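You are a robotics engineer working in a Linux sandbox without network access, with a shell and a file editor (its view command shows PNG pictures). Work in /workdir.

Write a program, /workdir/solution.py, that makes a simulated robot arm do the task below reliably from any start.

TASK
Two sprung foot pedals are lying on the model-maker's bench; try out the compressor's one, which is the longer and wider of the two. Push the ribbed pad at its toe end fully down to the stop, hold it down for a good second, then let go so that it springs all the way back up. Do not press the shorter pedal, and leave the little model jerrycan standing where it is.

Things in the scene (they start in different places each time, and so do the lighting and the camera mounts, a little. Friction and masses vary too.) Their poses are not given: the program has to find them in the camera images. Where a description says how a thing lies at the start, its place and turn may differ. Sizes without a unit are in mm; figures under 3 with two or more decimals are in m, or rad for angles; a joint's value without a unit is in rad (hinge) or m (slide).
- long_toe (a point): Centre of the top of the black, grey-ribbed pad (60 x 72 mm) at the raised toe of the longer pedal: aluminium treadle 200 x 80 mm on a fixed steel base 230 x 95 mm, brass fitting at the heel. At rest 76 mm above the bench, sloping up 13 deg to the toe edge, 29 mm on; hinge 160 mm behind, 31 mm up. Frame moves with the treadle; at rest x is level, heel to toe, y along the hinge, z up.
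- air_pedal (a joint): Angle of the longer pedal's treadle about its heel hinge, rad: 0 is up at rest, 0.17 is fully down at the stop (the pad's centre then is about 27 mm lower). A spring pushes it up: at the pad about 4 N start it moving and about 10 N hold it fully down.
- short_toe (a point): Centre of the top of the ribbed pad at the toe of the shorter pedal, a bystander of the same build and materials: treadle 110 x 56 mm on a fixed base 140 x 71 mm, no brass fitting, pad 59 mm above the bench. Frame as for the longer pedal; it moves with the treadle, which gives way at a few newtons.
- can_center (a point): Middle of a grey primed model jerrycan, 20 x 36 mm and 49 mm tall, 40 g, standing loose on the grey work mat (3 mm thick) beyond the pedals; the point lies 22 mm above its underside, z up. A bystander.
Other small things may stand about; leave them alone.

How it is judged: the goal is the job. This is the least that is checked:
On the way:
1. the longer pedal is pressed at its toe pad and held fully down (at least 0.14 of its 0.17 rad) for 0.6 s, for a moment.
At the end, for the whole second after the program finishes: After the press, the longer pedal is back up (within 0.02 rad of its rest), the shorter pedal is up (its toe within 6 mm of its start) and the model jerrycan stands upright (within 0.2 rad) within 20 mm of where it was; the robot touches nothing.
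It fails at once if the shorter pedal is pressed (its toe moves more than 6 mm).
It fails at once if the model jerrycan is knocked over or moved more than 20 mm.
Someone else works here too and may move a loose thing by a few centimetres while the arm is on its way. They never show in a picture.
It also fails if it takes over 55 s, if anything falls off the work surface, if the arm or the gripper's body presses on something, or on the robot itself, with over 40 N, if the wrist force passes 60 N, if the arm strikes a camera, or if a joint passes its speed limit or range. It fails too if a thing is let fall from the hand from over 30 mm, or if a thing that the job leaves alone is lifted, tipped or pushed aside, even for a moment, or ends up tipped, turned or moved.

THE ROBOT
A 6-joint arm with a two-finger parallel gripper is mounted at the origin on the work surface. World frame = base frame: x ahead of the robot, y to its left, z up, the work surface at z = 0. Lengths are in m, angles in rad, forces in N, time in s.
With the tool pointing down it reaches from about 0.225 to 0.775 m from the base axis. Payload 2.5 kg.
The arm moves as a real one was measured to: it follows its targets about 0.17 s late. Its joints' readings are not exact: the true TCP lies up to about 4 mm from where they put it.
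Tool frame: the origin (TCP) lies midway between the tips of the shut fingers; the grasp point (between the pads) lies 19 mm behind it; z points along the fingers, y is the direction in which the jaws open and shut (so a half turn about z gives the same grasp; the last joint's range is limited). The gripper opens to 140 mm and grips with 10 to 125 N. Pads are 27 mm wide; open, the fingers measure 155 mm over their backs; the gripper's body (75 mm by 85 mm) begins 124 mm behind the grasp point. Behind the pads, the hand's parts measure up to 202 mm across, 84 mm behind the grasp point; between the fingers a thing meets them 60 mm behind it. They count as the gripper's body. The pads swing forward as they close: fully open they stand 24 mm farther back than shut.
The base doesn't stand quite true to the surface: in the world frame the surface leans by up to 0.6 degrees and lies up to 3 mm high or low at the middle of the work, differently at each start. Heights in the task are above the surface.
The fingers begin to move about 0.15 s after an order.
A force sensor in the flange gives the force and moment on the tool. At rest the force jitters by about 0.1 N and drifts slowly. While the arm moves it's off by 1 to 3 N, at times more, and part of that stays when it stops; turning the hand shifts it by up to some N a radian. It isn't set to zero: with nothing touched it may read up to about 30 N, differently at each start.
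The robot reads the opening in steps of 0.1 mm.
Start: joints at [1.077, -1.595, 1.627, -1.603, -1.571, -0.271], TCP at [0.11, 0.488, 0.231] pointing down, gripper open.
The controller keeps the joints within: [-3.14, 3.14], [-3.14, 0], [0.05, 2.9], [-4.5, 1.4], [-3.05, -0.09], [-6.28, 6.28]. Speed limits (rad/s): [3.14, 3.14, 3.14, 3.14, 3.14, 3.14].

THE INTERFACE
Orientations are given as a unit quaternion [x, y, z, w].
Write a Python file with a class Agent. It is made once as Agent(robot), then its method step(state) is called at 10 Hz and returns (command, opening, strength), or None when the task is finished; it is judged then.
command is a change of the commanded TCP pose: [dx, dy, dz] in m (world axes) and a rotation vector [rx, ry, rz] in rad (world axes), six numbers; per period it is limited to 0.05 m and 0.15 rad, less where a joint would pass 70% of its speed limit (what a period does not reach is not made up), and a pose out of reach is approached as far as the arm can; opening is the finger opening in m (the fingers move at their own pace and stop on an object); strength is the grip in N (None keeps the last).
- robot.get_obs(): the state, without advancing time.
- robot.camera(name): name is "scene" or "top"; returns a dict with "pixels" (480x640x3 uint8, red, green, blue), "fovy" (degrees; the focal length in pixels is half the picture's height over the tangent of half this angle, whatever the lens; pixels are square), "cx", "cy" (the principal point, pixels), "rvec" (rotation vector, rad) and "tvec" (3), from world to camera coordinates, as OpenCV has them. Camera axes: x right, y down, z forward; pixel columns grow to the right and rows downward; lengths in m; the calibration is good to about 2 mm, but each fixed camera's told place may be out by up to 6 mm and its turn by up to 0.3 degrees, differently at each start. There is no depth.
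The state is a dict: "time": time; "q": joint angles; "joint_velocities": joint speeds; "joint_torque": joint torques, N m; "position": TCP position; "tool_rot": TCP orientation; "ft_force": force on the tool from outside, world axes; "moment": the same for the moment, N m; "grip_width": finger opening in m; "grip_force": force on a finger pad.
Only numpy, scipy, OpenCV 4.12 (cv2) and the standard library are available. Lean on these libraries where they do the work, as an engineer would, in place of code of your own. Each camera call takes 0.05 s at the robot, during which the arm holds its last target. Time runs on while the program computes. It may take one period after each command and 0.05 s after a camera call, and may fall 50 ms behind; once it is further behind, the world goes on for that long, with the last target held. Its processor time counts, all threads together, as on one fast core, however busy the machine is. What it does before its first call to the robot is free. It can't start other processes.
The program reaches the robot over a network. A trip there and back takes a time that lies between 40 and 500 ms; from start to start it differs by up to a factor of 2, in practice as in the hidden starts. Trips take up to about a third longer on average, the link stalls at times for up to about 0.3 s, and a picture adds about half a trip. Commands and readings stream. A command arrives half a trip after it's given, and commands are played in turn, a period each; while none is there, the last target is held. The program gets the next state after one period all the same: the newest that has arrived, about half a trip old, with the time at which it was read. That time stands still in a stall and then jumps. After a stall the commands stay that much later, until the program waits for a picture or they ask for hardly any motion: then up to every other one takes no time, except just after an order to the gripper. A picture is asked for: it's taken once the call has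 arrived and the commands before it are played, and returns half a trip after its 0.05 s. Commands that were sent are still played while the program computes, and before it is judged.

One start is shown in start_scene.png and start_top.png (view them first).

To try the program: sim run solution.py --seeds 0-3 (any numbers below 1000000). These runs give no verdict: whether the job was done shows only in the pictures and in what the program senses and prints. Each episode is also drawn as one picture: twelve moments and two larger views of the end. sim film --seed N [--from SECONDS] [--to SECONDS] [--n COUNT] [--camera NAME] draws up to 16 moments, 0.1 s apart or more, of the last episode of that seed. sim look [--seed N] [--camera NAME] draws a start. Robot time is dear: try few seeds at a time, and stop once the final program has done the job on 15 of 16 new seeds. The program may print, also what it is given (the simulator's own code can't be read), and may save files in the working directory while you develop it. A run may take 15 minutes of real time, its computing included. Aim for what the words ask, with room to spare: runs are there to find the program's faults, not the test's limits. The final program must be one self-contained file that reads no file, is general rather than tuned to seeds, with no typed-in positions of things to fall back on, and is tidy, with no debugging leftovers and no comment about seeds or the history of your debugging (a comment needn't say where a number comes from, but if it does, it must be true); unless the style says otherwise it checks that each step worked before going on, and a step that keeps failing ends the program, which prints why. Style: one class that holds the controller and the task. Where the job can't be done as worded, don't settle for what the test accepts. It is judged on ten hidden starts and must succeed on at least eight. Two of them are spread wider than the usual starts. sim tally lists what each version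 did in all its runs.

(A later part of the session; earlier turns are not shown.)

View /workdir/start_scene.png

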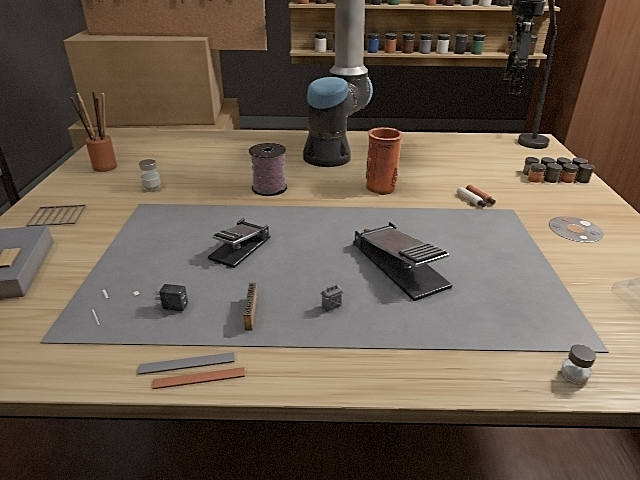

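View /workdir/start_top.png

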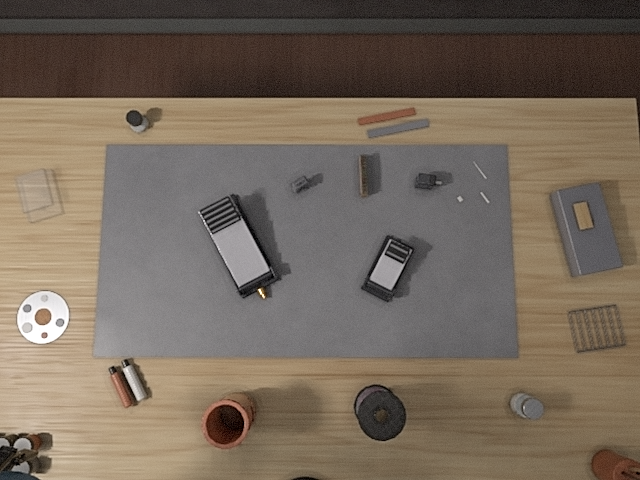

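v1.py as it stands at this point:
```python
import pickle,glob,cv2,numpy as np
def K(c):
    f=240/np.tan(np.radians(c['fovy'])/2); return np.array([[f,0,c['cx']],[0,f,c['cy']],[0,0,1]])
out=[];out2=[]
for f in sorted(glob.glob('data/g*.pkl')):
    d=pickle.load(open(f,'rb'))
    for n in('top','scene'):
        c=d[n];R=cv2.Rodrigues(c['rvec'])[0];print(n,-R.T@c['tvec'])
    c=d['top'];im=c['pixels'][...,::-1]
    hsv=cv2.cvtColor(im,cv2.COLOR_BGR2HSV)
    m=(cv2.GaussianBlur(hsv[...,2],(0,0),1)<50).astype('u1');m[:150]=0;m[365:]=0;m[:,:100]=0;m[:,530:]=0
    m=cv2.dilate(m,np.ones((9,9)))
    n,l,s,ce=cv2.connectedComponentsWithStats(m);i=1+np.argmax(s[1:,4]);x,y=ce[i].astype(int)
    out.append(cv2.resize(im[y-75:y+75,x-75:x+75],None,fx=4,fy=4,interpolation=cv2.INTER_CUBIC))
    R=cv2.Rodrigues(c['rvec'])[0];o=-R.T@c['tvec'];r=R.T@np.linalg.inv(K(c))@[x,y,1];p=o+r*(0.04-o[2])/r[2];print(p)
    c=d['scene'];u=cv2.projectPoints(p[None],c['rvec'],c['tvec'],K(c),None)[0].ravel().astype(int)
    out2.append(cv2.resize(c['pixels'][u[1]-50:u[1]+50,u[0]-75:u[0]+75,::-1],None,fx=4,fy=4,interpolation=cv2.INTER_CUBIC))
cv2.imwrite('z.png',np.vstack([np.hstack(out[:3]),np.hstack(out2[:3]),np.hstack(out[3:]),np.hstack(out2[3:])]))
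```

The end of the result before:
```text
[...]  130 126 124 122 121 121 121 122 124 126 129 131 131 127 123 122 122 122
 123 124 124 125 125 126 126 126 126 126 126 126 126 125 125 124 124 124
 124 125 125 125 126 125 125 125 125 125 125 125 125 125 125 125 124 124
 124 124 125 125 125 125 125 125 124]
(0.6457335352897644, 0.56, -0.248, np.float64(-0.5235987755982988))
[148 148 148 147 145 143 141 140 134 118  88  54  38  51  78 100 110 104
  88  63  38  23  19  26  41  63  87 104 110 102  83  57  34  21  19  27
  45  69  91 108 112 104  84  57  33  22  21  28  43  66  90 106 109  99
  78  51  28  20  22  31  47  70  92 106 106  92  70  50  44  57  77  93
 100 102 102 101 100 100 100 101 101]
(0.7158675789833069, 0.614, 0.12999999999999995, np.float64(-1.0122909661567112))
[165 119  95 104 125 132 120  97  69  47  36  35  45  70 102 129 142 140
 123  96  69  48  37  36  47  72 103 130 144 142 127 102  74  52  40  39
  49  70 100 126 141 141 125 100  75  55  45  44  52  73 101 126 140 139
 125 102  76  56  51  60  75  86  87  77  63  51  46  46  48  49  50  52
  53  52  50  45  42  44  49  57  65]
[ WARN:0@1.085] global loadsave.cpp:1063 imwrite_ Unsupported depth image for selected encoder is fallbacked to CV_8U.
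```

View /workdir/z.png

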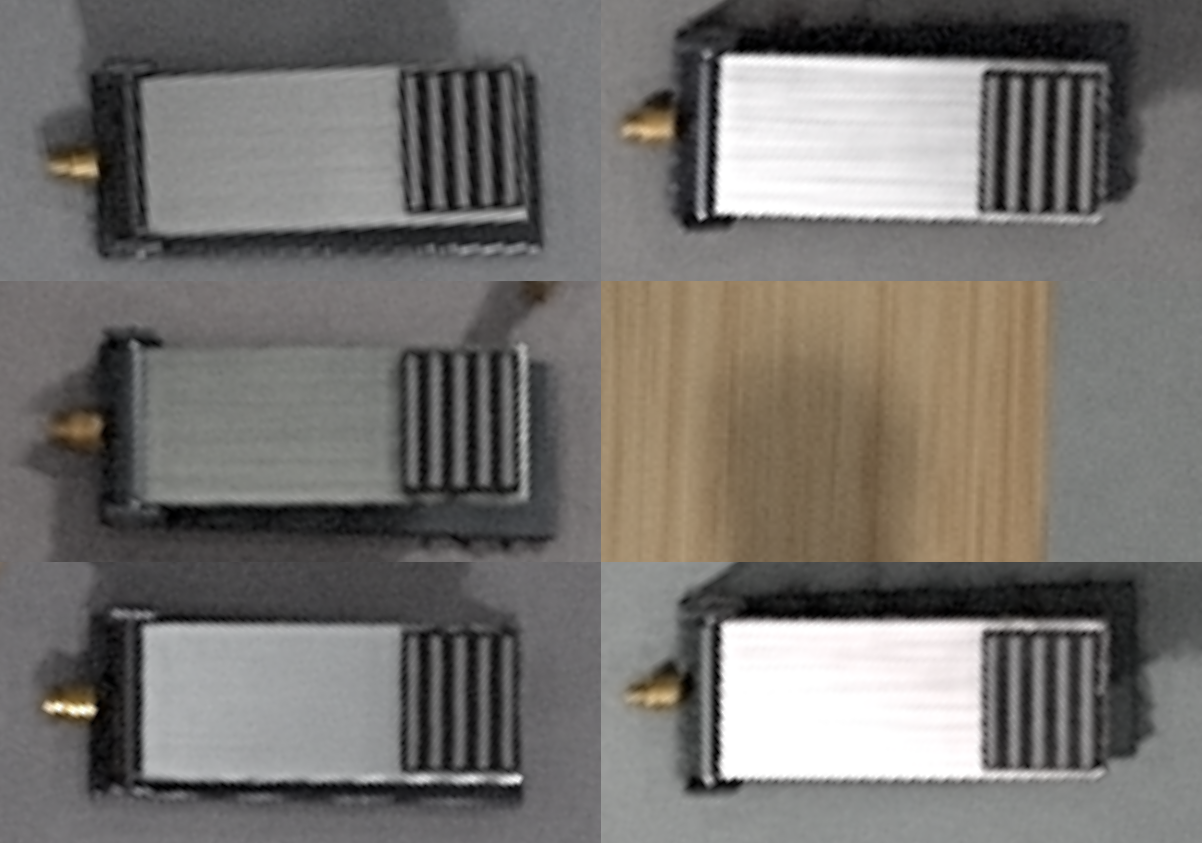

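```bash
cd /workdir; cat > solution.py <<'E'
"""Press the longer foot pedal down to its stop, hold it there and let it spring back.

The top camera finds the pedal by its ribbed pad and treadle. The shut fingers then follow
the pad's arc about the hinge until the force sensor feels the stop, and the scene camera
confirms afterwards that the pad is back where it was.
"""
import cv2
import numpy as np
from scipy.optimize import minimize
from scipy.spatial.transform import Rotation

PERIOD = 0.1
UP = np.array([0.0, 0.0, 1.0])

# The longer pedal. On the treadle, u runs from the pad's centre to the toe and v across.
PAD_HEIGHT = 0.076
PAD_HALF_LENGTH = 0.030
PAD_HALF_WIDTH = 0.036
RIB_PITCH = 0.0124
SLOPE = np.radians(13)
HINGE_BEHIND = 0.160
HINGE_HEIGHT = 0.031
PLATE_HEEL = -0.158          # u at which the bare plate meets the dark heel
PLATE_HALF_WIDTH = 0.040
STROKE = 0.027

# Vision
SEARCH_X = (0.15, 0.90)
SEARCH_Y = (-0.60, 0.60)
GRID = 0.002
MIN_MATCH = 0.6

# Motion
REACH = (0.225, 0.80)
TRAVEL_SPEED = 0.25
TURN_SPEED = 0.7
HOVER = 0.030                # above the pad's expected height
GRIP = 30.0

# Pressing
FEEL_SPEED = 0.006
CREEP_SPEED = 0.001
TOUCH_FORCE = 3.0
STOP_FORCE = 17.0
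MAX_FORCE = 40.0
HOLD_TIME = 1.5


class StepFailed(RuntimeError):
    """A step of the task did not do what it should."""


class Agent:
    """The task is a generator that yields one motion command per period."""

    def __init__(self, robot):
        self.robot = robot
        self.state = robot.get_obs()
        self.target = np.array(self.state["position"], float)
        self.target_rot = Rotation.from_quat(self.state["tool_rot"])
        self.force_zero = np.zeros(3)
        self.task = self.run()

    def step(self, state):
        self.state = state
        command = next(self.task, None)
        return None if command is None else (command, 0.0, GRIP)

    # ---------------------------------------------------------------- vision

    @staticmethod
    def projection(view):
        """The 3x4 matrix from world points to pixels."""
        focal = view["pixels"].shape[0] / 2 / np.tan(np.radians(view["fovy"]) / 2)
        lens = np.array([[focal, 0, view["cx"]], [0, focal, view["cy"]], [0, 0, 1]])
        return lens @ np.column_stack([Rotation.from_rotvec(view["rvec"]).as_matrix(), view["tvec"]])

    @staticmethod
    def grey(view):
        return cv2.cvtColor(view["pixels"], cv2.COLOR_RGB2GRAY).astype(np.float32)

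    @staticmethod
    def rectify(image, projection, origin, u_axis, v_axis, u, v):
        """Resample a picture on a plane, at origin + u * u_axis + v * v_axis (u, v on GRID)."""
        corner = origin + u[0] * u_axis + v[0] * v_axis
        plane = np.column_stack([np.append(u_axis * GRID, 0), np.append(v_axis * GRID, 0),
                                 np.append(corner, 1)])
        return cv2.warpPerspective(image, projection @ plane, (len(u), len(v)),
                                   flags=cv2.INTER_LINEAR | cv2.WARP_INVERSE_MAP)

    @staticmethod
    def span(low, high):
        return np.arange(round(low / GRID), round(high / GRID) + 1) * GRID

    def rib_candidates(self, image, projection, count=4):
        """Places (x, y, yaw) that look most like the ribs; yaw is known up to a half turn."""
        xs, ys = self.span(*SEARCH_X), self.span(*SEARCH_Y)
        level = self.rectify(image, projection, PAD_HEIGHT * UP, *np.eye(3)[:2], xs, ys)
        window = self.span(-0.026, 0.026)
        dx, dy = np.meshgrid(window, window)
        yaws = np.radians(np.arange(0, 180, 5))
        responses = []
        for yaw in yaws:
            ribs = np.cos(2 * np.pi * (dx * np.cos(yaw) + dy * np.sin(yaw)) / RIB_PITCH)
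            responses.append(cv2.matchTemplate(level, (ribs - ribs.mean()).astype(np.float32),
                                               cv2.TM_CCORR))
        best = np.max(responses, axis=0)
        half = len(window) // 2
        for _ in range(count):
            col, row = cv2.minMaxLoc(best)[3]
            yield xs[col + half], ys[row + half], yaws[np.argmax([r[row, col] for r in responses])]
            cv2.circle(best, (col, row), 2 * half, 0.0, -1)

    def find_pedal(self):
        """The centre of the longer pedal's pad and its heel-to-toe yaw."""
        view = self.robot.camera("top")
        projection = self.projection(view)
        image = np.log(self.grey(view) + 20)

        u = self.span(PLATE_HEEL - 0.016, PAD_HALF_LENGTH)
        v = self.span(-PLATE_HALF_WIDTH - 0.004, PLATE_HALF_WIDTH + 0.004)
        uu, vv = np.meshgrid(u, v)
        plate = (uu > PLATE_HEEL) & (np.abs(vv) < PLATE_HALF_WIDTH)
        pad = (uu > -PAD_HALF_LENGTH - GRID / 2) & (np.abs(vv) < PAD_HALF_WIDTH)
        model = np.where(pad, 0.4 + 0.4 * np.cos(2 * np.pi * uu / RIB_PITCH), plate)

        def mismatch(pose):
            x, y, yaw = pose
            along, across, _ = Rotation.from_euler("ZY", [yaw, -SLOPE]).as_matrix().T
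            seen = self.rectify(image, projection, np.array([x, y, PAD_HEIGHT]), along, across, u, v)
            return -(self.correlation(seen, model) + self.correlation(seen[pad], model[pad])) / 2

        fits = []
        for x, y, rib_yaw in self.rib_candidates(image, projection):
            for yaw in (rib_yaw, rib_yaw + np.pi):
                for shift in RIB_PITCH * np.arange(-1, 2):
                    start = np.array([x + shift * np.cos(yaw), y + shift * np.sin(yaw), yaw])
                    simplex = np.vstack([start, start + np.diag([0.003, 0.003, 0.04])])
                    fits.append(minimize(mismatch, start, method="Nelder-Mead", options=dict(
                        initial_simplex=simplex, xatol=5e-4, fatol=1e-3, maxfev=100)))
        self.fits = fits
        fit = min(fits, key=lambda f: f.fun)
        x, y, yaw = fit.x
        if -fit.fun < MIN_MATCH:
            raise StepFailed(f"the longer pedal is not to be seen (best match {-fit.fun:.2f})")
        if not REACH[0] < np.hypot(x, y) < REACH[1]:
            raise StepFailed(f"the pad at ({x:.3f}, {y:.3f}) is out of reach")
        print(f"pad at ({x:.3f}, {y:.3f}), yaw {np.degrees(yaw) % 360:.0f} deg, match {-fit.fun:.2f}")
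        return np.array([x, y, PAD_HEIGHT]), yaw

    @staticmethod
    def correlation(a, b):
        a, b = a - a.mean(), b - b.mean()
        return float(np.sum(a * b) / (np.linalg.norm(a) * np.linalg.norm(b) + 1e-6))

    def pad_shift(self, before, after, pad):
        """How far (pixels) the pad moved between two pictures, and how alike it looks."""
        pixel = self.projection(before) @ np.append(pad, 1)
        centre = tuple(pixel[:2] / pixel[2])
        margin = 20
        patch = cv2.getRectSubPix(self.grey(before), (36, 18), centre)
        area = cv2.getRectSubPix(self.grey(after), (36 + 2 * margin, 18 + 2 * margin), centre)
        _, likeness, _, place = cv2.minMaxLoc(cv2.matchTemplate(area, patch, cv2.TM_CCOEFF_NORMED))
        return np.linalg.norm(np.subtract(place, margin)), likeness

    # ---------------------------------------------------------------- motion

    def command(self, position, rotation=None):
        """The command that takes the commanded pose to the given one."""
        rotation = self.target_rot if rotation is None else rotation
        change = np.concatenate([position - self.target, (rotation * self.target_rot.inv()).as_rotvec()])
        self.target, self.target_rot = np.array(position), rotation
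        return change

    def wait(self, seconds):
        """Stand still for so long by the robot's clock."""
        end = self.state["time"] + seconds
        while self.state["time"] < end:
            yield np.zeros(6)

    def move(self, goal, rotation=None, speed=TRAVEL_SPEED):
        """Move smoothly to a pose, on an arc about the base, and check that the arm got there."""
        start_rot = self.target_rot
        turn = np.zeros(3) if rotation is None else (rotation * start_rot.inv()).as_rotvec()
        start, end = (np.array([np.hypot(x, y), np.arctan2(y, x), z]) for x, y, z in (self.target, goal))
        duration = max(np.linalg.norm(goal - self.target) / speed, np.linalg.norm(turn) / TURN_SPEED, 0.5)
        for phase in np.linspace(0, np.pi, int(duration / PERIOD) + 2)[1:]:
            share = (1 - np.cos(phase)) / 2
            radius, bearing, z = start + share * (end - start)
            yield self.command(np.array([radius * np.cos(bearing), radius * np.sin(bearing), z]),
                               Rotation.from_rotvec(share * turn) * start_rot)
        deadline = self.state["time"] + 3.0
        while (np.linalg.norm(self.state["position"] - goal) > 0.003
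               or np.abs(self.state["joint_velocities"]).max() > 0.02):
            if self.state["time"] > deadline:
                raise StepFailed(f"the arm did not get to {np.round(goal, 3)}")
            yield np.zeros(6)

    def pointing_down(self, yaw):
        """The nearer of the two upright hand poses with the fingertips' edge along the ribs."""
        poses = [Rotation.from_euler("ZX", [yaw + side * np.pi / 2, np.pi]) for side in (-1, 1)]
        return min(poses, key=lambda pose: (pose * self.target_rot.inv()).magnitude())

    def zero_force(self):
        readings = []
        for _ in range(5):
            yield np.zeros(6)
            readings.append(self.state["ft_force"])
        self.force_zero = np.median(readings, axis=0)

    def force(self):
        return self.state["ft_force"] - self.force_zero

    # ---------------------------------------------------------------- task

    def run(self):
        first = self.robot.camera("scene")
        pad, yaw = self.find_pedal()
        yield from self.move(np.array([pad[0], pad[1], self.target[2]]), self.pointing_down(yaw))
        yield from self.move(pad + HOVER * UP, speed=0.1)
        before = self.robot.camera("scene")
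        print('first', self.pad_shift(first, before, pad))
        yield from self.zero_force()
        heading = np.array([np.cos(yaw), np.sin(yaw), 0])
        def path(z):
            rise = PAD_HEIGHT - HINGE_HEIGHT
            h = np.clip(z, PAD_HEIGHT - STROKE, PAD_HEIGHT) - HINGE_HEIGHT
            return np.array([pad[0], pad[1], z]) + heading * (np.sqrt(HINGE_BEHIND**2 + rise**2 - h**2) - HINGE_BEHIND)
        while self.force()[2] < STOP_FORCE and self.target[2] > 0.03:
            sp = FEEL_SPEED if self.target[2] > 0.060 else CREEP_SPEED
            yield self.command(path(self.target[2] - sp * PERIOD))
        yield from self.wait(2.5)
        self.down = self.robot.camera("scene")
        while self.target[2] < PAD_HEIGHT + HOVER:
            yield self.command(path(self.target[2] + 0.002))
        yield from self.wait(1)
        print(self.pad_shift(before, self.robot.camera("scene"), pad))
E
cat > vt.py <<'E'
import pickle,glob,cv2,numpy as np,time,sys
import solution as S
class R:
    def get_obs(s): return d['st']
    def camera(s,n): return s.v
d=pickle.load(open(sorted(glob.glob('data/g*.pkl'))[0],'rb'))
views=[pickle.load(open(f,'rb'))['top'] for f in sorted(glob.glob('data/g*.pkl'))]
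for f in [f'pics/look_{i}.png' for i in list(range(1,24,2))+list(range(25,200))]+['start_top.png']:
    im=cv2.imread(f)
    if im is not None: views.append(dict(d['top'],pixels=im[...,::-1].copy()))
out=[]
for v in views:
    r=R();r.v=v;a=S.Agent(r);t=time.process_time()
    fits=[];om=S.minimize
    S.minimize=lambda *x,**k:(fits.append(om(*x,**k)),fits[-1])[1]
    p,yaw=a.find_pedal();S.minimize=om
    near=[-f.fun for f in fits if .006<np.linalg.norm(f.x[:2]-p[:2])<.05 or (np.linalg.norm(f.x[:2]-p[:2])<.05 and np.cos(f.x[2]-yaw)<0)];far=[-f.fun for f in fits if np.linalg.norm(f.x[:2]-p[:2])>.05]
    print('     near %.2f far %.2f r %.3f cpu %.2f'%(max(near),max(far),np.hypot(*p[:2]),time.process_time()-t))
    al,ac,_=S.Rotation.from_euler("ZY",[yaw,-S.SLOPE]).as_matrix().T
    w=a.rectify(v['pixels'],a.projection(v),p,al,ac,a.span(-.23,.07),a.span(-.07,.07))[...,::-1]
    w=cv2.resize(w,None,fx=2,fy=2);cv2.circle(w,(231,71),3,(0,0,255),-1);out.append(w)
while len(out)%6:out.append(out[0]*0)
cv2.imwrite('z.png',np.vstack([np.hstack(out[i:i+6]) for i in range(0,len(out),6)]))
E
for s in $(seq 12 46); do sim look --seed $s --camera top >/dev/null; done; python3 vt.py | paste - -
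```

View /workdir/z.png

```text
pad at (0.592, -0.193), yaw 11 deg, match 0.82	     near 0.67 far 0.25 r 0.622 cpu 0.54
pad at (0.665, 0.108), yaw 304 deg, match 0.79	     near 0.68 far 0.39 r 0.673 cpu 0.51
pad at (0.603, -0.122), yaw 61 deg, match 0.77	     near 0.71 far 0.25 r 0.615 cpu 0.46
pad at (0.479, 0.334), yaw 68 deg, match 0.76	     near 0.76 far 0.26 r 0.584 cpu 0.55
pad at (0.560, -0.247), yaw 330 deg, match 0.82	     near 0.68 far 0.28 r 0.612 cpu 0.50
pad at (0.606, 0.138), yaw 302 deg, match 0.75	     near 0.68 far 0.45 r 0.622 cpu 0.50
pad at (0.445, 0.363), yaw 69 deg, match 0.78	     near 0.76 far 0.28 r 0.574 cpu 0.58
pad at (0.591, -0.108), yaw 64 deg, match 0.76	     near 0.70 far 0.25 r 0.601 cpu 0.53
pad at (0.640, 0.134), yaw 304 deg, match 0.79	     near 0.67 far 0.40 r 0.654 cpu 0.60
pad at (0.592, -0.193), yaw 11 deg, match 0.82	     near 0.67 far 0.25 r 0.623 cpu 0.55
pad at (0.581, 0.141), yaw 303 deg, match 0.74	     near 0.67 far 0.37 r 0.598 cpu 0.52
pad at (0.558, -0.226), yaw 332 deg, match 0.82	     near 0.70 far 0.28 r 0.602 cpu 0.54
pad at (0.588, 0.087), yaw 343 deg, match 0.83	     near 0.66 far 0.26 r 0.594 cpu 0.53
pad at (0.550, -0.093), yaw 322 deg, match 0.84	     near 0.69 far 0.27 r 0.557 cpu 0.52
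pad at (0.536, 0.343), yaw 39 deg, match 0.81	     near 0.74 far 0.24 r 0.636 cpu 0.54
pad at (0.686, -0.031), yaw 41 deg, match 0.83	     near 0.71 far 0.24 r 0.687 cpu 0.45
pad at (0.579, 0.088), yaw 311 deg, match 0.81	     near 0.71 far 0.37 r 0.586 cpu 0.31
pad at (0.536, 0.069), yaw 297 deg, match 0.76	     near 0.69 far 0.43 r 0.540 cpu 0.29
pad at (0.595, -0.147), yaw 317 deg, match 0.80	     near 0.66 far 0.28 r 0.613 cpu 0.31
pad at (0.609, -0.151), yaw 329 deg, match 0.85	     near 0.71 far 0.31 r 0.627 cpu 0.32
pad at (0.509, -0.221), yaw 50 deg, match 0.77	     near 0.68 far 0.26 r 0.555 cpu 0.32
pad at (0.645, 0.133), yaw 298 deg, match 0.78	     near 0.67 far 0.26 r 0.659 cpu 0.33
pad at (0.562, -0.192), yaw 342 deg, match 0.85	     near 0.71 far 0.24 r 0.594 cpu 0.31
pad at (0.594, 0.067), yaw 342 deg, match 0.82	     near 0.63 far 0.25 r 0.597 cpu 0.31
pad at (0.527, -0.262), yaw 302 deg, match 0.85	     near 0.75 far 0.25 r 0.589 cpu 0.31
pad at (0.523, -0.088), yaw 301 deg, match 0.79	     near 0.63 far 0.27 r 0.531 cpu 0.31
pad at (0.682, 0.190), yaw 357 deg, match 0.78	     near 0.64 far 0.27 r 0.708 cpu 0.34
pad at (0.554, 0.248), yaw 306 deg, match 0.72	     near 0.65 far 0.26 r 0.607 cpu 0.33
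pad at (0.561, -0.030), yaw 23 deg, match 0.82	     near 0.70 far 0.26 r 0.562 cpu 0.33
pad at (0.623, 0.231), yaw 307 deg, match 0.76	     near 0.68 far 0.30 r 0.664 cpu 0.35
pad at (0.610, 0.120), yaw 32 deg, match 0.85	     near 0.70 far 0.32 r 0.621 cpu 0.30
pad at (0.598, 0.163), yaw 345 deg, match 0.79	     near 0.64 far 0.28 r 0.620 cpu 0.39
pad at (0.612, 0.146), yaw 29 deg, match 0.85	     near 0.73 far 0.27 r 0.629 cpu 0.37
pad at (0.571, -0.280), yaw 336 deg, match 0.85	     near 0.76 far 0.28 r 0.636 cpu 0.42
pad at (0.604, 0.155), yaw 358 deg, match 0.79	     near 0.69 far 0.39 r 0.623 cpu 0.38
pad at (0.645, 0.186), yaw 330 deg, match 0.79	     near 0.69 far 0.42 r 0.672 cpu 0.33
pad at (0.516, 0.211), yaw 16 deg, match 0.76	     near 0.75 far 0.25 r 0.558 cpu 0.33
pad at (0.606, -0.288), yaw 356 deg, match 0.77	     near 0.67 far 0.29 r 0.671 cpu 0.33
pad at (0.652, -0.256), yaw 338 deg, match 0.83	     near 0.69 far 0.27 r 0.700 cpu 0.29
pad at (0.581, -0.310), yaw 326 deg, match 0.85	     near 0.70 far 0.26 r 0.658 cpu 0.33
pad at (0.627, 0.286), yaw 21 deg, match 0.76	     near 0.62 far 0.28 r 0.689 cpu 0.33
pad at (0.457, -0.064), yaw 64 deg, match 0.84	     near 0.77 far 0.27 r 0.462 cpu 0.30
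pad at (0.539, 0.186), yaw 347 deg, match 0.81	     near 0.68 far 0.29 r 0.570 cpu 0.31
pad at (0.615, 0.263), yaw 339 deg, match 0.74	     near 0.57 far 0.46 r 0.669 cpu 0.33
pad at (0.623, 0.198), yaw 19 deg, match 0.77	     near 0.74 far 0.28 r 0.654 cpu 0.31
pad at (0.664, -0.095), yaw 335 deg, match 0.81	     near 0.70 far 0.23 r 0.671 cpu 0.30
pad at (0.593, -0.277), yaw 343 deg, match 0.83	     near 0.71 far 0.24 r 0.654 cpu 0.32
pad at (0.531, 0.380), yaw 46 deg, match 0.76	     near 0.71 far 0.23 r 0.653 cpu 0.34
pad at (0.545, 0.242), yaw 27 deg, match 0.76	     near 0.72 far 0.26 r 0.596 cpu 0.32
pad at (0.595, 0.106), yaw 47 deg, match 0.85	     near 0.77 far 0.23 r 0.605 cpu 0.31
pad at (0.446, 0.340), yaw 67 deg, match 0.79	     near 0.77 far 0.26 r 0.560 cpu 0.31
pad at (0.557, 0.214), yaw 44 deg, match 0.82	     near 0.70 far 0.30 r 0.597 cpu 0.39
pad at (0.631, -0.276), yaw 1 deg, match 0.78	     near 0.66 far 0.27 r 0.689 cpu 0.36
pad at (0.641, 0.221), yaw 30 deg, match 0.84	     near 0.70 far 0.22 r 0.679 cpu 0.39
[ WARN:0@0.946] global loadsave.cpp:275 findDecoder imread_('pics/look_60.png'): can't open/read file: check file path/integrity
[ WARN:0@0.946] global loadsave.cpp:275 findDecoder imread_('pics/look_61.png'): can't open/read file: check file path/integrity
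[ WARN:0@0.946] global loadsave.cpp:275 findDecoder imread_('pics/look_62.png'): can't open/read file: check file path/integrity
[ WARN:0@0.946] global loadsave.cpp:275 findDecoder imread_('pics/look_63.png'): can't open/read file: check file path/integrity
[ WARN:0@0.946] global loadsave.cpp:275 findDecoder imread_('pics/look_64.png'): can't open/read file: check file path/integrity
[ WARN:0@0.946] global loadsave.cpp:275 findDecoder imread_('pics/look_65.png'): can't open/read file: check file path/integrity
[ WARN:0@0.946] global loadsave.cpp:275 findDecoder imread_('pics/look_66.png'): can't open/read file: check file path/integrity
[ WARN:0@0.946] global loadsave.cpp:275 findDecoder imread_('pics/look_67.png'): can't open/read file: check file path/integrity
[ WARN:0@0.946] global loadsave.cpp:275 findDecoder imread_('pics/look_68.png'): can't open/read file: check file path/integrity
[ WARN:0@0.946] global loadsave.cpp:275 findDecoder imread_('pics/look_69.png'): can't open/read file: check file path/integrity
[ WARN:0@0.946] global loadsave.cpp:275 findDecoder imread_('pics/look_70.png'): can't open/read file: check file path/integrity
[ WARN:0@0.946] global loadsave.cpp:275 findDecoder imread_('pics/look_71.png'): can't open/read file: check file path/integrity
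[ WARN:0@0.946] global loadsave.cpp:275 findDecoder imread_('pics/look_72.png'): can't open/read file: check file path/integrity
[ WARN:0@0.946] global loadsave.cpp:275 findDecoder imread_('pics/look_73.png'): can't open/read file: check file path/integrity
[ WARN:0@0.946] global loadsave.cpp:275 findDecoder imread_('pics/look_74.png'): can't open/read file: check file path/integrity
[ WARN:0@0.946] global loadsave.cpp:275 findDecoder imread_('pics/look_75.png'): can't open/read file: check file path/integrity
[ WARN:0@0.946] global loadsave.cpp:275 findDecoder imread_('pics/look_76.png'): can't open/read file: check file path/integrity
[ WARN:0@0.946] global loadsave.cpp:275 findDecoder imread_('pics/look_77.png'): can't open/read file: check file path/integrity
[ WARN:0@0.946] global loadsave.cpp:275 findDecoder imread_('pics/look_78.png'): can't open/read file: check file path/integrity
[ WARN:0@0.946] global loadsave.cpp:275 findDecoder imread_('pics/look_79.png'): can't open/read file: check file path/integrity
[ WARN:0@0.946] global loadsave.cpp:275 findDecoder imread_('pics/look_80.png'): can't open/read file: check file path/integrity
[ WARN:0@0.946] global loadsave.cpp:275 findDecoder imread_('pics/look_81.png'): can't open/read file: check file path/integrity
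[ WARN:0@0.946] global loadsave.cpp:275 findDecoder imread_('pics/look_82.png'): can't open/read file: check file path/integrity
[ WARN:0@0.946] global loadsave.cpp:275 findDecoder imread_('pics/look_83.png'): can't open/read file: check file path/integrity
[ WARN:0@0.946] global loadsave.cpp:275 findDecoder imread_('pics/look_84.png'): can't open/read file: check file path/integrity
[ WARN:0@0.946] global loadsave.cpp:275 findDecoder imread_('pics/look_85.png'): can't open/read file: check file path/integrity
[ WARN:0@0.946] global loadsave.cpp:275 findDecoder imread_('pics/look_86.png'): can't open/read file: check file path/integrity
[ WARN:0@0.946] global loadsave.cpp:275 findDecoder imread_('pics/look_87.png'): can't open/read file: check file path/integrity
[ WARN:0@0.946] global loadsave.cpp:275 findDecoder imread_('pics/look_88.png'): can't open/read file: check file path/integrity
[ WARN:0@0.946] global loadsave.cpp:275 findDecoder imread_('pics/look_89.png'): can't open/read file: check file path/integrity
[ WARN:0@0.946] global loadsave.cpp:275 findDecoder imread_('pics/look_90.png'): can't open/read file: check file path/integrity
[ WARN:0@0.946] global loadsave.cpp:275 findDecoder imread_('pics/look_91.png'): can't open/read file: check file path/integrity
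[ WARN:0@0.947] global loadsave.cpp:275 findDecoder imread_('pics/look_92.png'): can't open/read file: check file path/integrity
[ WARN:0@0.947] global loadsave.cpp:275 findDecoder imread_('pics/look_93.png'): can't open/read file: check file path/integrity
[ WARN:0@0.947] global loadsave.cpp:275 findDecoder imread_('pics/look_94.png'): can't open/read file: check file path/integrity
[ WARN:0@0.947] global loadsave.cpp:275 findDecoder imread_('pics/look_95.png'): can't open/read file: check file path/integrity
[ WARN:0@0.947] global loadsave.cpp:275 findDecoder imread_('pics/look_96.png'): can't open/read file: check file path/integrity
[ WARN:0@0.947] global loadsave.cpp:275 findDecoder imread_('pics/look_97.png'): can't open/read file: check file path/integrity
[ WARN:0@0.947] global loadsave.cpp:275 findDecoder imread_('pics/look_98.png'): can't open/read file: check file path/integrity
[ WARN:0@0.947] global loadsave.cpp:275 findDecoder imread_('pics/look_99.png'): can't open/read file: check file path/integrity
[ WARN:0@0.947] global loadsave.cpp:275 findDecoder imread_('pics/look_100.png'): can't open/read file: check file path/integrity
[ WARN:0@0.947] global loadsave.cpp:275 findDecoder imread_('pics/look_101.png'): can't open/read file: check file path/integrity
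[ WARN:0@0.947] global loadsave.cpp:275 findDecoder imread_('pics/look_102.png'): can't open/read file: check file path/integrity
[ WARN:0@0.947] global loadsave.cpp:275 findDecoder imread_('pics/look_103.png'): can't open/read file: check file path/integrity
[ WARN:0@0.947] global loadsave.cpp:275 findDecoder imread_('pics/look_104.png'): can't open/read file: check file path/integrity
[ WARN:0@0.947] global loadsave.cpp:275 findDecoder imread_('pics/look_105.png'): can't open/read file: check file path/integrity
[ WARN:0@0.947] global loadsave.cpp:275 findDecoder imread_('pics/look_106.png'): can't open/read file: check file path/integrity
[ WARN:0@0.947] global loadsave.cpp:275 findDecoder imread_('pics/look_107.png'): can't open/read file: check file path/integrity
[ WARN:0@0.947] global loadsave.cpp:275 findDecoder imread_('pics/look_108.png'): can't open/read file: check file path/integrity
[ WARN:0@0.947] global loadsave.cpp:275 findDecoder imread_('pics/look_109.png'): can't open/read file: check file path/integrity
[ WARN:0@0.947] global loadsave.cpp:275 findDecoder imread_('pics/look_110.png'): can't open/read file: check file path/integrity
[ WARN:0@0.947] global loadsave.cpp:275 findDecoder imread_('pics/look_111.png'): can't open/read file: check file path/integrity
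[ WARN:0@0.947] global loadsave.cpp:275 findDecoder imread_('pics/look_112.png'): can't open/read file: check file path/integrity
[ WARN:0@0.947] global loadsave.cpp:275 findDecoder imread_('pics/look_113.png'): can't open/read file: check file path/integrity
[ WARN:0@0.947] global loadsave.cpp:275 findDecoder imread_('pics/look_114.png'): can't open/read file: check file path/integrity
[ WARN:0@0.947] global loadsave.cpp:275 findDecoder imread_('pics/look_115.png'): can't open/read file: check file path/integrity
[ WARN:0@0.947] global loadsave.cpp:275 findDecoder imread_('pics/look_116.png'): can't open/read file: check file path/integrity
[ WARN:0@0.947] global loadsave.cpp:275 findDecoder imread_('pics/look_117.png'): can't open/read file: check file path/integrity
[ WARN:0@0.947] global loadsave.cpp:275 findDecoder imread_('pics/look_118.png'): can't open/read file: check file path/integrity
[ WARN:0@0.947] global loadsave.cpp:275 findDecoder imread_('pics/look_119.png'): can't open/read file: check file path/integrity
[ WARN:0@0.947] global loadsave.cpp:275 findDecoder imread_('pics/look_120.png'): can't open/read file: check file path/integrity
[ WARN:0@0.947] global loadsave.cpp:275 findDecoder imread_('pics/look_121.png'): can't open/read file: check file path/integrity
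[ WARN:0@0.947] global loadsave.cpp:275 findDecoder imread_('pics/look_122.png'): can't open/read file: check file path/integrity
[ WARN:0@0.947] global loadsave.cpp:275 findDecoder imread_('pics/look_123.png'): can't open/read file: check file path/integrity
[ WARN:0@0.947] global loadsave.cpp:275 findDecoder imread_('pics/look_124.png'): can't open/read file: check file path/integrity
[ WARN:0@0.947] global loadsave.cpp:275 findDecoder imread_('pics/look_125.png'): can't open/read file: check file path/integrity
[ WARN:0@0.947] global loadsave.cpp:275 findDecoder imread_('pics/look_126.png'): can't open/read file: check file path/integrity
[ WARN:0@0.947] global loadsave.cpp:275 findDecoder imread_('pics/look_127.png'): can't open/read file: check file path/integrity
[ WARN:0@0.947] global loadsave.cpp:275 findDecoder imread_('pics/look_128.png'): can't open/read file: check file path/integrity
[ WARN:0@0.947] global loadsave.cpp:275 findDecoder imread_('pics/look_129.png'): can't open/read file: check file path/integrity
[ WARN:0@0.947] global loadsave.cpp:275 findDecoder imread_('pics/look_130.png'): can't open/read file: check file path/integrity
[ WARN:0@0.947] global loadsave.cpp:275 findDecoder imread_('pics/look_131.png'): can't open/read file: check file path/integrity
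[ WARN:0@0.947] global loadsave.cpp:275 findDecoder imread_('pics/look_132.png'): can't open/read file: check file path/integrity
[ WARN:0@0.947] global loadsave.cpp:275 findDecoder imread_('pics/look_133.png'): can't open/read file: check file path/integrity
[ WARN:0@0.947] global loadsave.cpp:275 findDecoder imread_('pics/look_134.png'): can't open/read file: check file path/integrity
[ WARN:0@0.947] global loadsave.cpp:275 findDecoder imread_('pics/look_135.png'): can't open/read file: check file path/integrity
[ WARN:0@0.947] global loadsave.cpp:275 findDecoder imread_('pics/look_136.png'): can't open/read file: check file path/integrity
[ WARN:0@0.947] global loadsave.cpp:275 findDecoder imread_('pics/look_137.png'): can't open/read file: check file path/integrity
[ WARN:0@0.947] global loadsave.cpp:275 findDecoder imread_('pics/look_138.png'): can't open/read file: check file path/integrity
[ WARN:0@0.947] global loadsave.cpp:275 findDecoder imread_('pics/look_139.png'): can't open/read file: check file path/integrity
[ WARN:0@0.947] global loadsave.cpp:275 findDecoder imread_('pics/look_140.png'): can't open/read file: check file path/integrity
[ WARN:0@0.947] global loadsave.cpp:275 findDecoder imread_('pics/look_141.png'): can't open/read file: check file path/integrity
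[ WARN:0@0.947] global loadsave.cpp:275 findDecoder imread_('pics/look_142.png'): can't open/read file: check file path/integrity
[ WARN:0@0.947] global loadsave.cpp:275 findDecoder imread_('pics/look_143.png'): can't open/read file: check file path/integrity
[ WARN:0@0.947] global loadsave.cpp:275 findDecoder imread_('pics/look_144.png'): can't open/read file: check file path/integrity
[ WARN:0@0.947] global loadsave.cpp:275 findDecoder imread_('pics/look_145.png'): can't open/read file: check file path/integrity
[ WARN:0@0.947] global loadsave.cpp:275 findDecoder imread_('pics/look_146.png'): can't open/read file: check file path/integrity
[ WARN:0@0.947] global loadsave.cpp:275 findDecoder imread_('pics/look_147.png'): can't open/read file: check file path/integrity
[ WARN:0@0.947] global loadsave.cpp:275 findDecoder imread_('pics/look_148.png'): can't open/read file: check file path/integrity
[ WARN:0@0.947] global loadsave.cpp:275 findDecoder imread_('pics/look_149.png'): can't open/read file: check file path/integrity
[ WARN:0@0.947] global loadsave.cpp:275 findDecoder imread_('pics/look_150.png'): can't open/read file: check file path/integrity
[ WARN:0@0.947] global loadsave.cpp:275 findDecoder imread_('pics/look_151.png'): can't open/read file: check file path/integrity
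[ WARN:0@0.947] global loadsave.cpp:275 findDecoder imread_('pics/look_152.png'): can't open/read file: check file path/integrity
[ WARN:0@0.947] global loadsave.cpp:275 findDecoder imread_('pics/look_153.png'): can't open/read file: check file path/integrity
[ WARN:0@0.947] global loadsave.cpp:275 findDecoder imread_('pics/look_154.png'): can't open/read file: check file path/integrity
[ WARN:0@0.947] global loadsave.cpp:275 findDecoder imread_('pics/look_155.png'): can't open/read file: check file path/integrity
[ WARN:0@0.947] global loadsave.cpp:275 findDecoder imread_('pics/look_156.png'): can't open/read file: check file path/integrity
[ WARN:0@0.947] global loadsave.cpp:275 findDecoder imread_('pics/look_157.png'): can't open/read file: check file path/integrity
[ WARN:0@0.947] global loadsave.cpp:275 findDecoder imread_('pics/look_158.png'): can't open/read file: check file path/integrity
[ WARN:0@0.947] global loadsave.cpp:275 findDecoder imread_('pics/look_159.png'): can't open/read file: check file path/integrity
[ WARN:0@0.947] global loadsave.cpp:275 findDecoder imread_('pics/look_160.png'): can't open/read file: check file path/integrity
[ WARN:0@0.947] global loadsave.cpp:275 findDecoder imread_('pics/look_161.png'): can't open/read file: check file path/integrity
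[ WARN:0@0.947] global loadsave.cpp:275 findDecoder imread_('pics/look_162.png'): can't open/read file: check file path/integrity
[ WARN:0@0.947] global loadsave.cpp:275 findDecoder imread_('pics/look_163.png'): can't open/read file: check file path/integrity
[ WARN:0@0.947] global loadsave.cpp:275 findDecoder imread_('pics/look_164.png'): can't open/read file: check file path/integrity
[ WARN:0@0.947] global loadsave.cpp:275 findDecoder imread_('pics/look_165.png'): can't open/read file: check file path/integrity
[ WARN:0@0.947] global loadsave.cpp:275 findDecoder imread_('pics/look_166.png'): can't open/read file: check file path/integrity
[ WARN:0@0.947] global loadsave.cpp:275 findDecoder imread_('pics/look_167.png'): can't open/read file: check file path/integrity
[ WARN:0@0.947] global loadsave.cpp:275 findDecoder imread_('pics/look_168.png'): can't open/read file: check file path/integrity
[ WARN:0@0.947] global loadsave.cpp:275 findDecoder imread_('pics/look_169.png'): can't open/read file: check file path/integrity
[ WARN:0@0.947] global loadsave.cpp:275 findDecoder imread_('pics/look_170.png'): can't open/read file: check file path/integrity
[ WARN:0@0.947] global loadsave.cpp:275 findDecoder imread_('pics/look_171.png'): can't open/read file: check file path/integrity
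[ WARN:0@0.947] global loadsave.cpp:275 findDecoder imread_('pics/look_172.png'): can't open/read file: check file path/integrity
[ WARN:0@0.947] global loadsave.cpp:275 findDecoder imread_('pics/look_173.png'): can't open/read file: check file path/integrity
[ WARN:0@0.947] global loadsave.cpp:275 findDecoder imread_('pics/look_174.png'): can't open/read file: check file path/integrity
[ WARN:0@0.947] global loadsave.cpp:275 findDecoder imread_('pics/look_175.png'): can't open/read file: check file path/integrity
[ WARN:0@0.947] global loadsave.cpp:275 findDecoder imread_('pics/look_176.png'): can't open/read file: check file path/integrity
[ WARN:0@0.947] global loadsave.cpp:275 findDecoder imread_('pics/look_177.png'): can't open/read file: check file path/integrity
[ WARN:0@0.947] global loadsave.cpp:275 findDecoder imread_('pics/look_178.png'): can't open/read file: check file path/integrity
[ WARN:0@0.947] global loadsave.cpp:275 findDecoder imread_('pics/look_179.png'): can't open/read file: check file path/integrity
[ WARN:0@0.947] global loadsave.cpp:275 findDecoder imread_('pics/look_180.png'): can't open/read file: check file path/integrity
[ WARN:0@0.947] global loadsave.cpp:275 findDecoder imread_('pics/look_181.png'): can't open/read file: check file path/integrity
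[ WARN:0@0.947] global loadsave.cpp:275 findDecoder imread_('pics/look_182.png'): can't open/read file: check file path/integrity
[ WARN:0@0.947] global loadsave.cpp:275 findDecoder imread_('pics/look_183.png'): can't open/read file: check file path/integrity
[ WARN:0@0.947] global loadsave.cpp:275 findDecoder imread_('pics/look_184.png'): can't open/read file: check file path/integrity
[ WARN:0@0.947] global loadsave.cpp:275 findDecoder imread_('pics/look_185.png'): can't open/read file: check file path/integrity
[ WARN:0@0.947] global loadsave.cpp:275 findDecoder imread_('pics/look_186.png'): can't open/read file: check file path/integrity
[ WARN:0@0.947] global loadsave.cpp:275 findDecoder imread_('pics/look_187.png'): can't open/read file: check file path/integrity
[ WARN:0@0.947] global loadsave.cpp:275 findDecoder imread_('pics/look_188.png'): can't open/read file: check file path/integrity
[ WARN:0@0.947] global loadsave.cpp:275 findDecoder imread_('pics/look_189.png'): can't open/read file: check file path/integrity
[ WARN:0@0.947] global loadsave.cpp:275 findDecoder imread_('pics/look_190.png'): can't open/read file: check file path/integrity
[ WARN:0@0.947] global loadsave.cpp:275 findDecoder imread_('pics/look_191.png'): can't open/read file: check file path/integrity
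[ WARN:0@0.947] global loadsave.cpp:275 findDecoder imread_('pics/look_192.png'): can't open/read file: check file path/integrity
[ WARN:0@0.947] global loadsave.cpp:275 findDecoder imread_('pics/look_193.png'): can't open/read file: check file path/integrity
[ WARN:0@0.947] global loadsave.cpp:275 findDecoder imread_('pics/look_194.png'): can't open/read file: check file path/integrity
[ WARN:0@0.947] global loadsave.cpp:275 findDecoder imread_('pics/look_195.png'): can't open/read file: check file path/integrity
[ WARN:0@0.947] global loadsave.cpp:275 findDecoder imread_('pics/look_196.png'): can't open/read file: check file path/integrity
[ WARN:0@0.947] global loadsave.cpp:275 findDecoder imread_('pics/look_197.png'): can't open/read file: check file path/integrity
[ WARN:0@0.947] global loadsave.cpp:275 findDecoder imread_('pics/look_198.png'): can't open/read file: check file path/integrity
[ WARN:0@0.947] global loadsave.cpp:275 findDecoder imread_('pics/look_199.png'): can't open/read file: check file path/integrity
```

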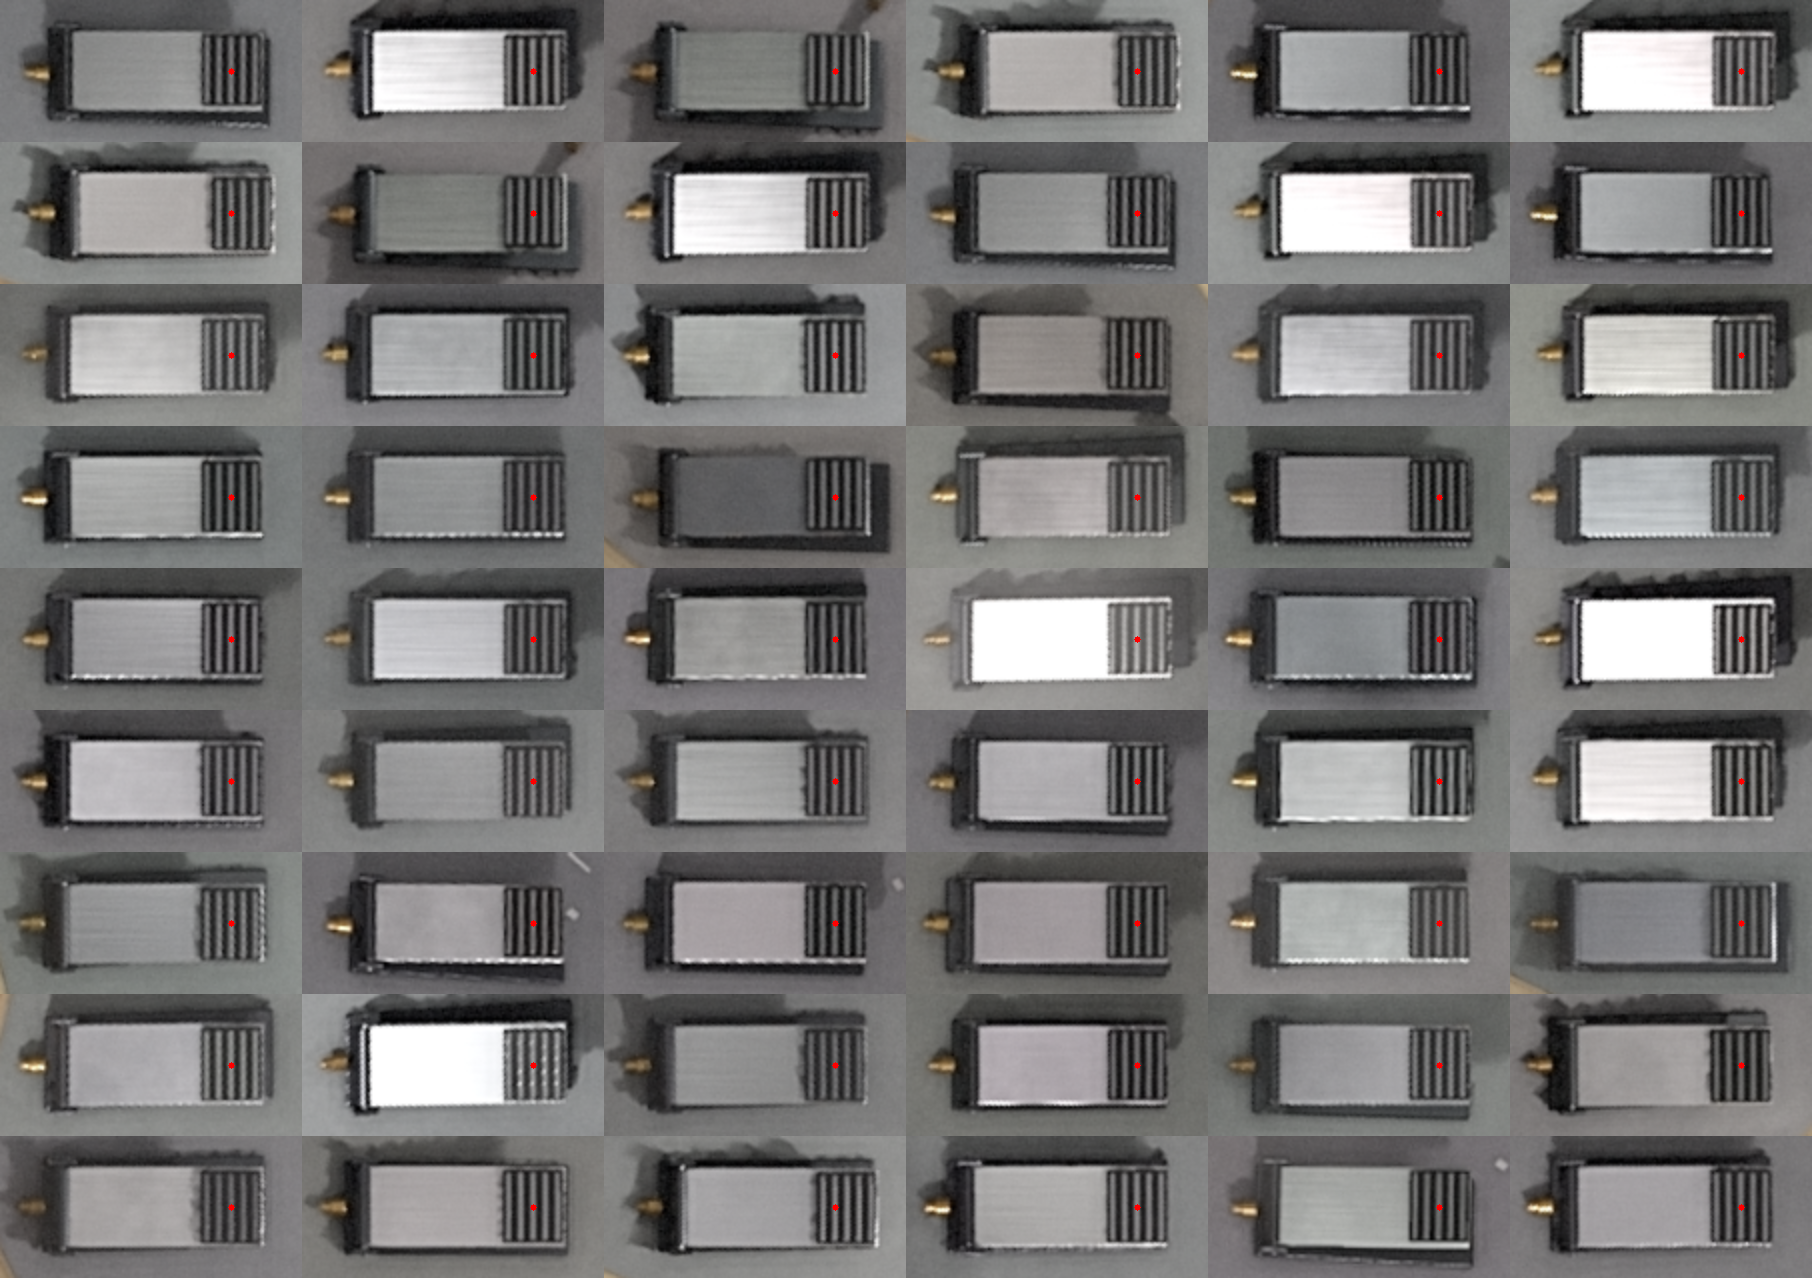

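```bash
cd /workdir; sed -i 's/list(range(25,200))/list(range(25,60))/' vt.py; cat >> vt.py <<'E'
cv2.imwrite('z2.png',np.vstack([np.hstack([cv2.resize(out[i],None,fx=2,fy=2,interpolation=cv2.INTER_CUBIC) for i in r]) for r in ((0,1,2),(3,6,36),(50,41,27),(20,44,47))]))
for i in (0,1,2,3,36,50,41): print(i,out[i][45:62,50:275:2].mean((0,2)).astype(int)[[*range(0,14),*range(68,112)]].tolist())
E
python3 vt.py | tail -7
```

View /workdir/z2.png

```text
0 [30, 32, 33, 31, 27, 22, 29, 49, 62, 47, 37, 77, 122, 135, 147, 145, 145, 147, 147, 142, 135, 109, 61, 69, 104, 103, 59, 25, 32, 73, 109, 102, 51, 21, 35, 77, 112, 105, 55, 24, 35, 75, 109, 102, 56, 24, 35, 76, 109, 97, 66, 74, 92, 65, 41, 51, 83, 105]
1 [53, 38, 35, 37, 41, 71, 111, 102, 53, 33, 114, 211, 246, 246, 204, 203, 203, 203, 202, 200, 199, 169, 102, 93, 122, 105, 55, 25, 46, 103, 136, 112, 57, 23, 46, 103, 135, 115, 61, 27, 40, 96, 132, 115, 62, 28, 42, 99, 132, 112, 66, 57, 73, 65, 42, 33, 32, 34]
2 [36, 31, 29, 28, 29, 34, 40, 48, 63, 94, 110, 101, 101, 113, 119, 118, 119, 120, 115, 103, 92, 74, 53, 66, 101, 104, 63, 26, 32, 72, 109, 107, 64, 24, 29, 70, 107, 108, 69, 27, 29, 69, 107, 105, 61, 26, 35, 76, 111, 104, 62, 82, 140, 131, 74, 56, 59, 62]
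3 [46, 40, 30, 25, 27, 26, 21, 16, 22, 33, 37, 48, 66, 82, 170, 170, 170, 170, 170, 167, 166, 166, 167, 162, 145, 128, 109, 67, 48, 88, 122, 109, 60, 34, 49, 88, 120, 107, 59, 37, 48, 89, 124, 112, 63, 39, 48, 88, 124, 108, 60, 39, 48, 88, 117, 96, 105, 154]
36 [40, 40, 40, 43, 45, 51, 67, 91, 104, 107, 128, 142, 145, 146, 151, 152, 152, 149, 136, 118, 101, 71, 54, 85, 118, 111, 61, 38, 50, 86, 120, 115, 66, 38, 49, 85, 121, 121, 74, 42, 47, 82, 119, 119, 73, 41, 46, 77, 112, 110, 89, 127, 154, 107, 97, 113, 120, 124]
50 [55, 47, 33, 23, 22, 21, 17, 14, 16, 22, 27, 35, 52, 68, 155, 155, 156, 155, 153, 152, 151, 151, 151, 145, 128, 111, 92, 56, 38, 76, 119, 118, 62, 30, 42, 88, 126, 116, 60, 28, 41, 85, 127, 123, 67, 31, 37, 82, 126, 119, 62, 30, 38, 78, 119, 110, 90, 121]
41 [44, 44, 47, 50, 52, 57, 63, 81, 101, 111, 115, 120, 124, 126, 132, 130, 126, 119, 112, 106, 98, 76, 61, 81, 103, 91, 58, 41, 52, 82, 107, 101, 65, 41, 48, 75, 103, 101, 69, 45, 45, 71, 102, 105, 72, 46, 47, 71, 98, 103, 75, 74, 134, 149, 88, 54, 57, 62]
```

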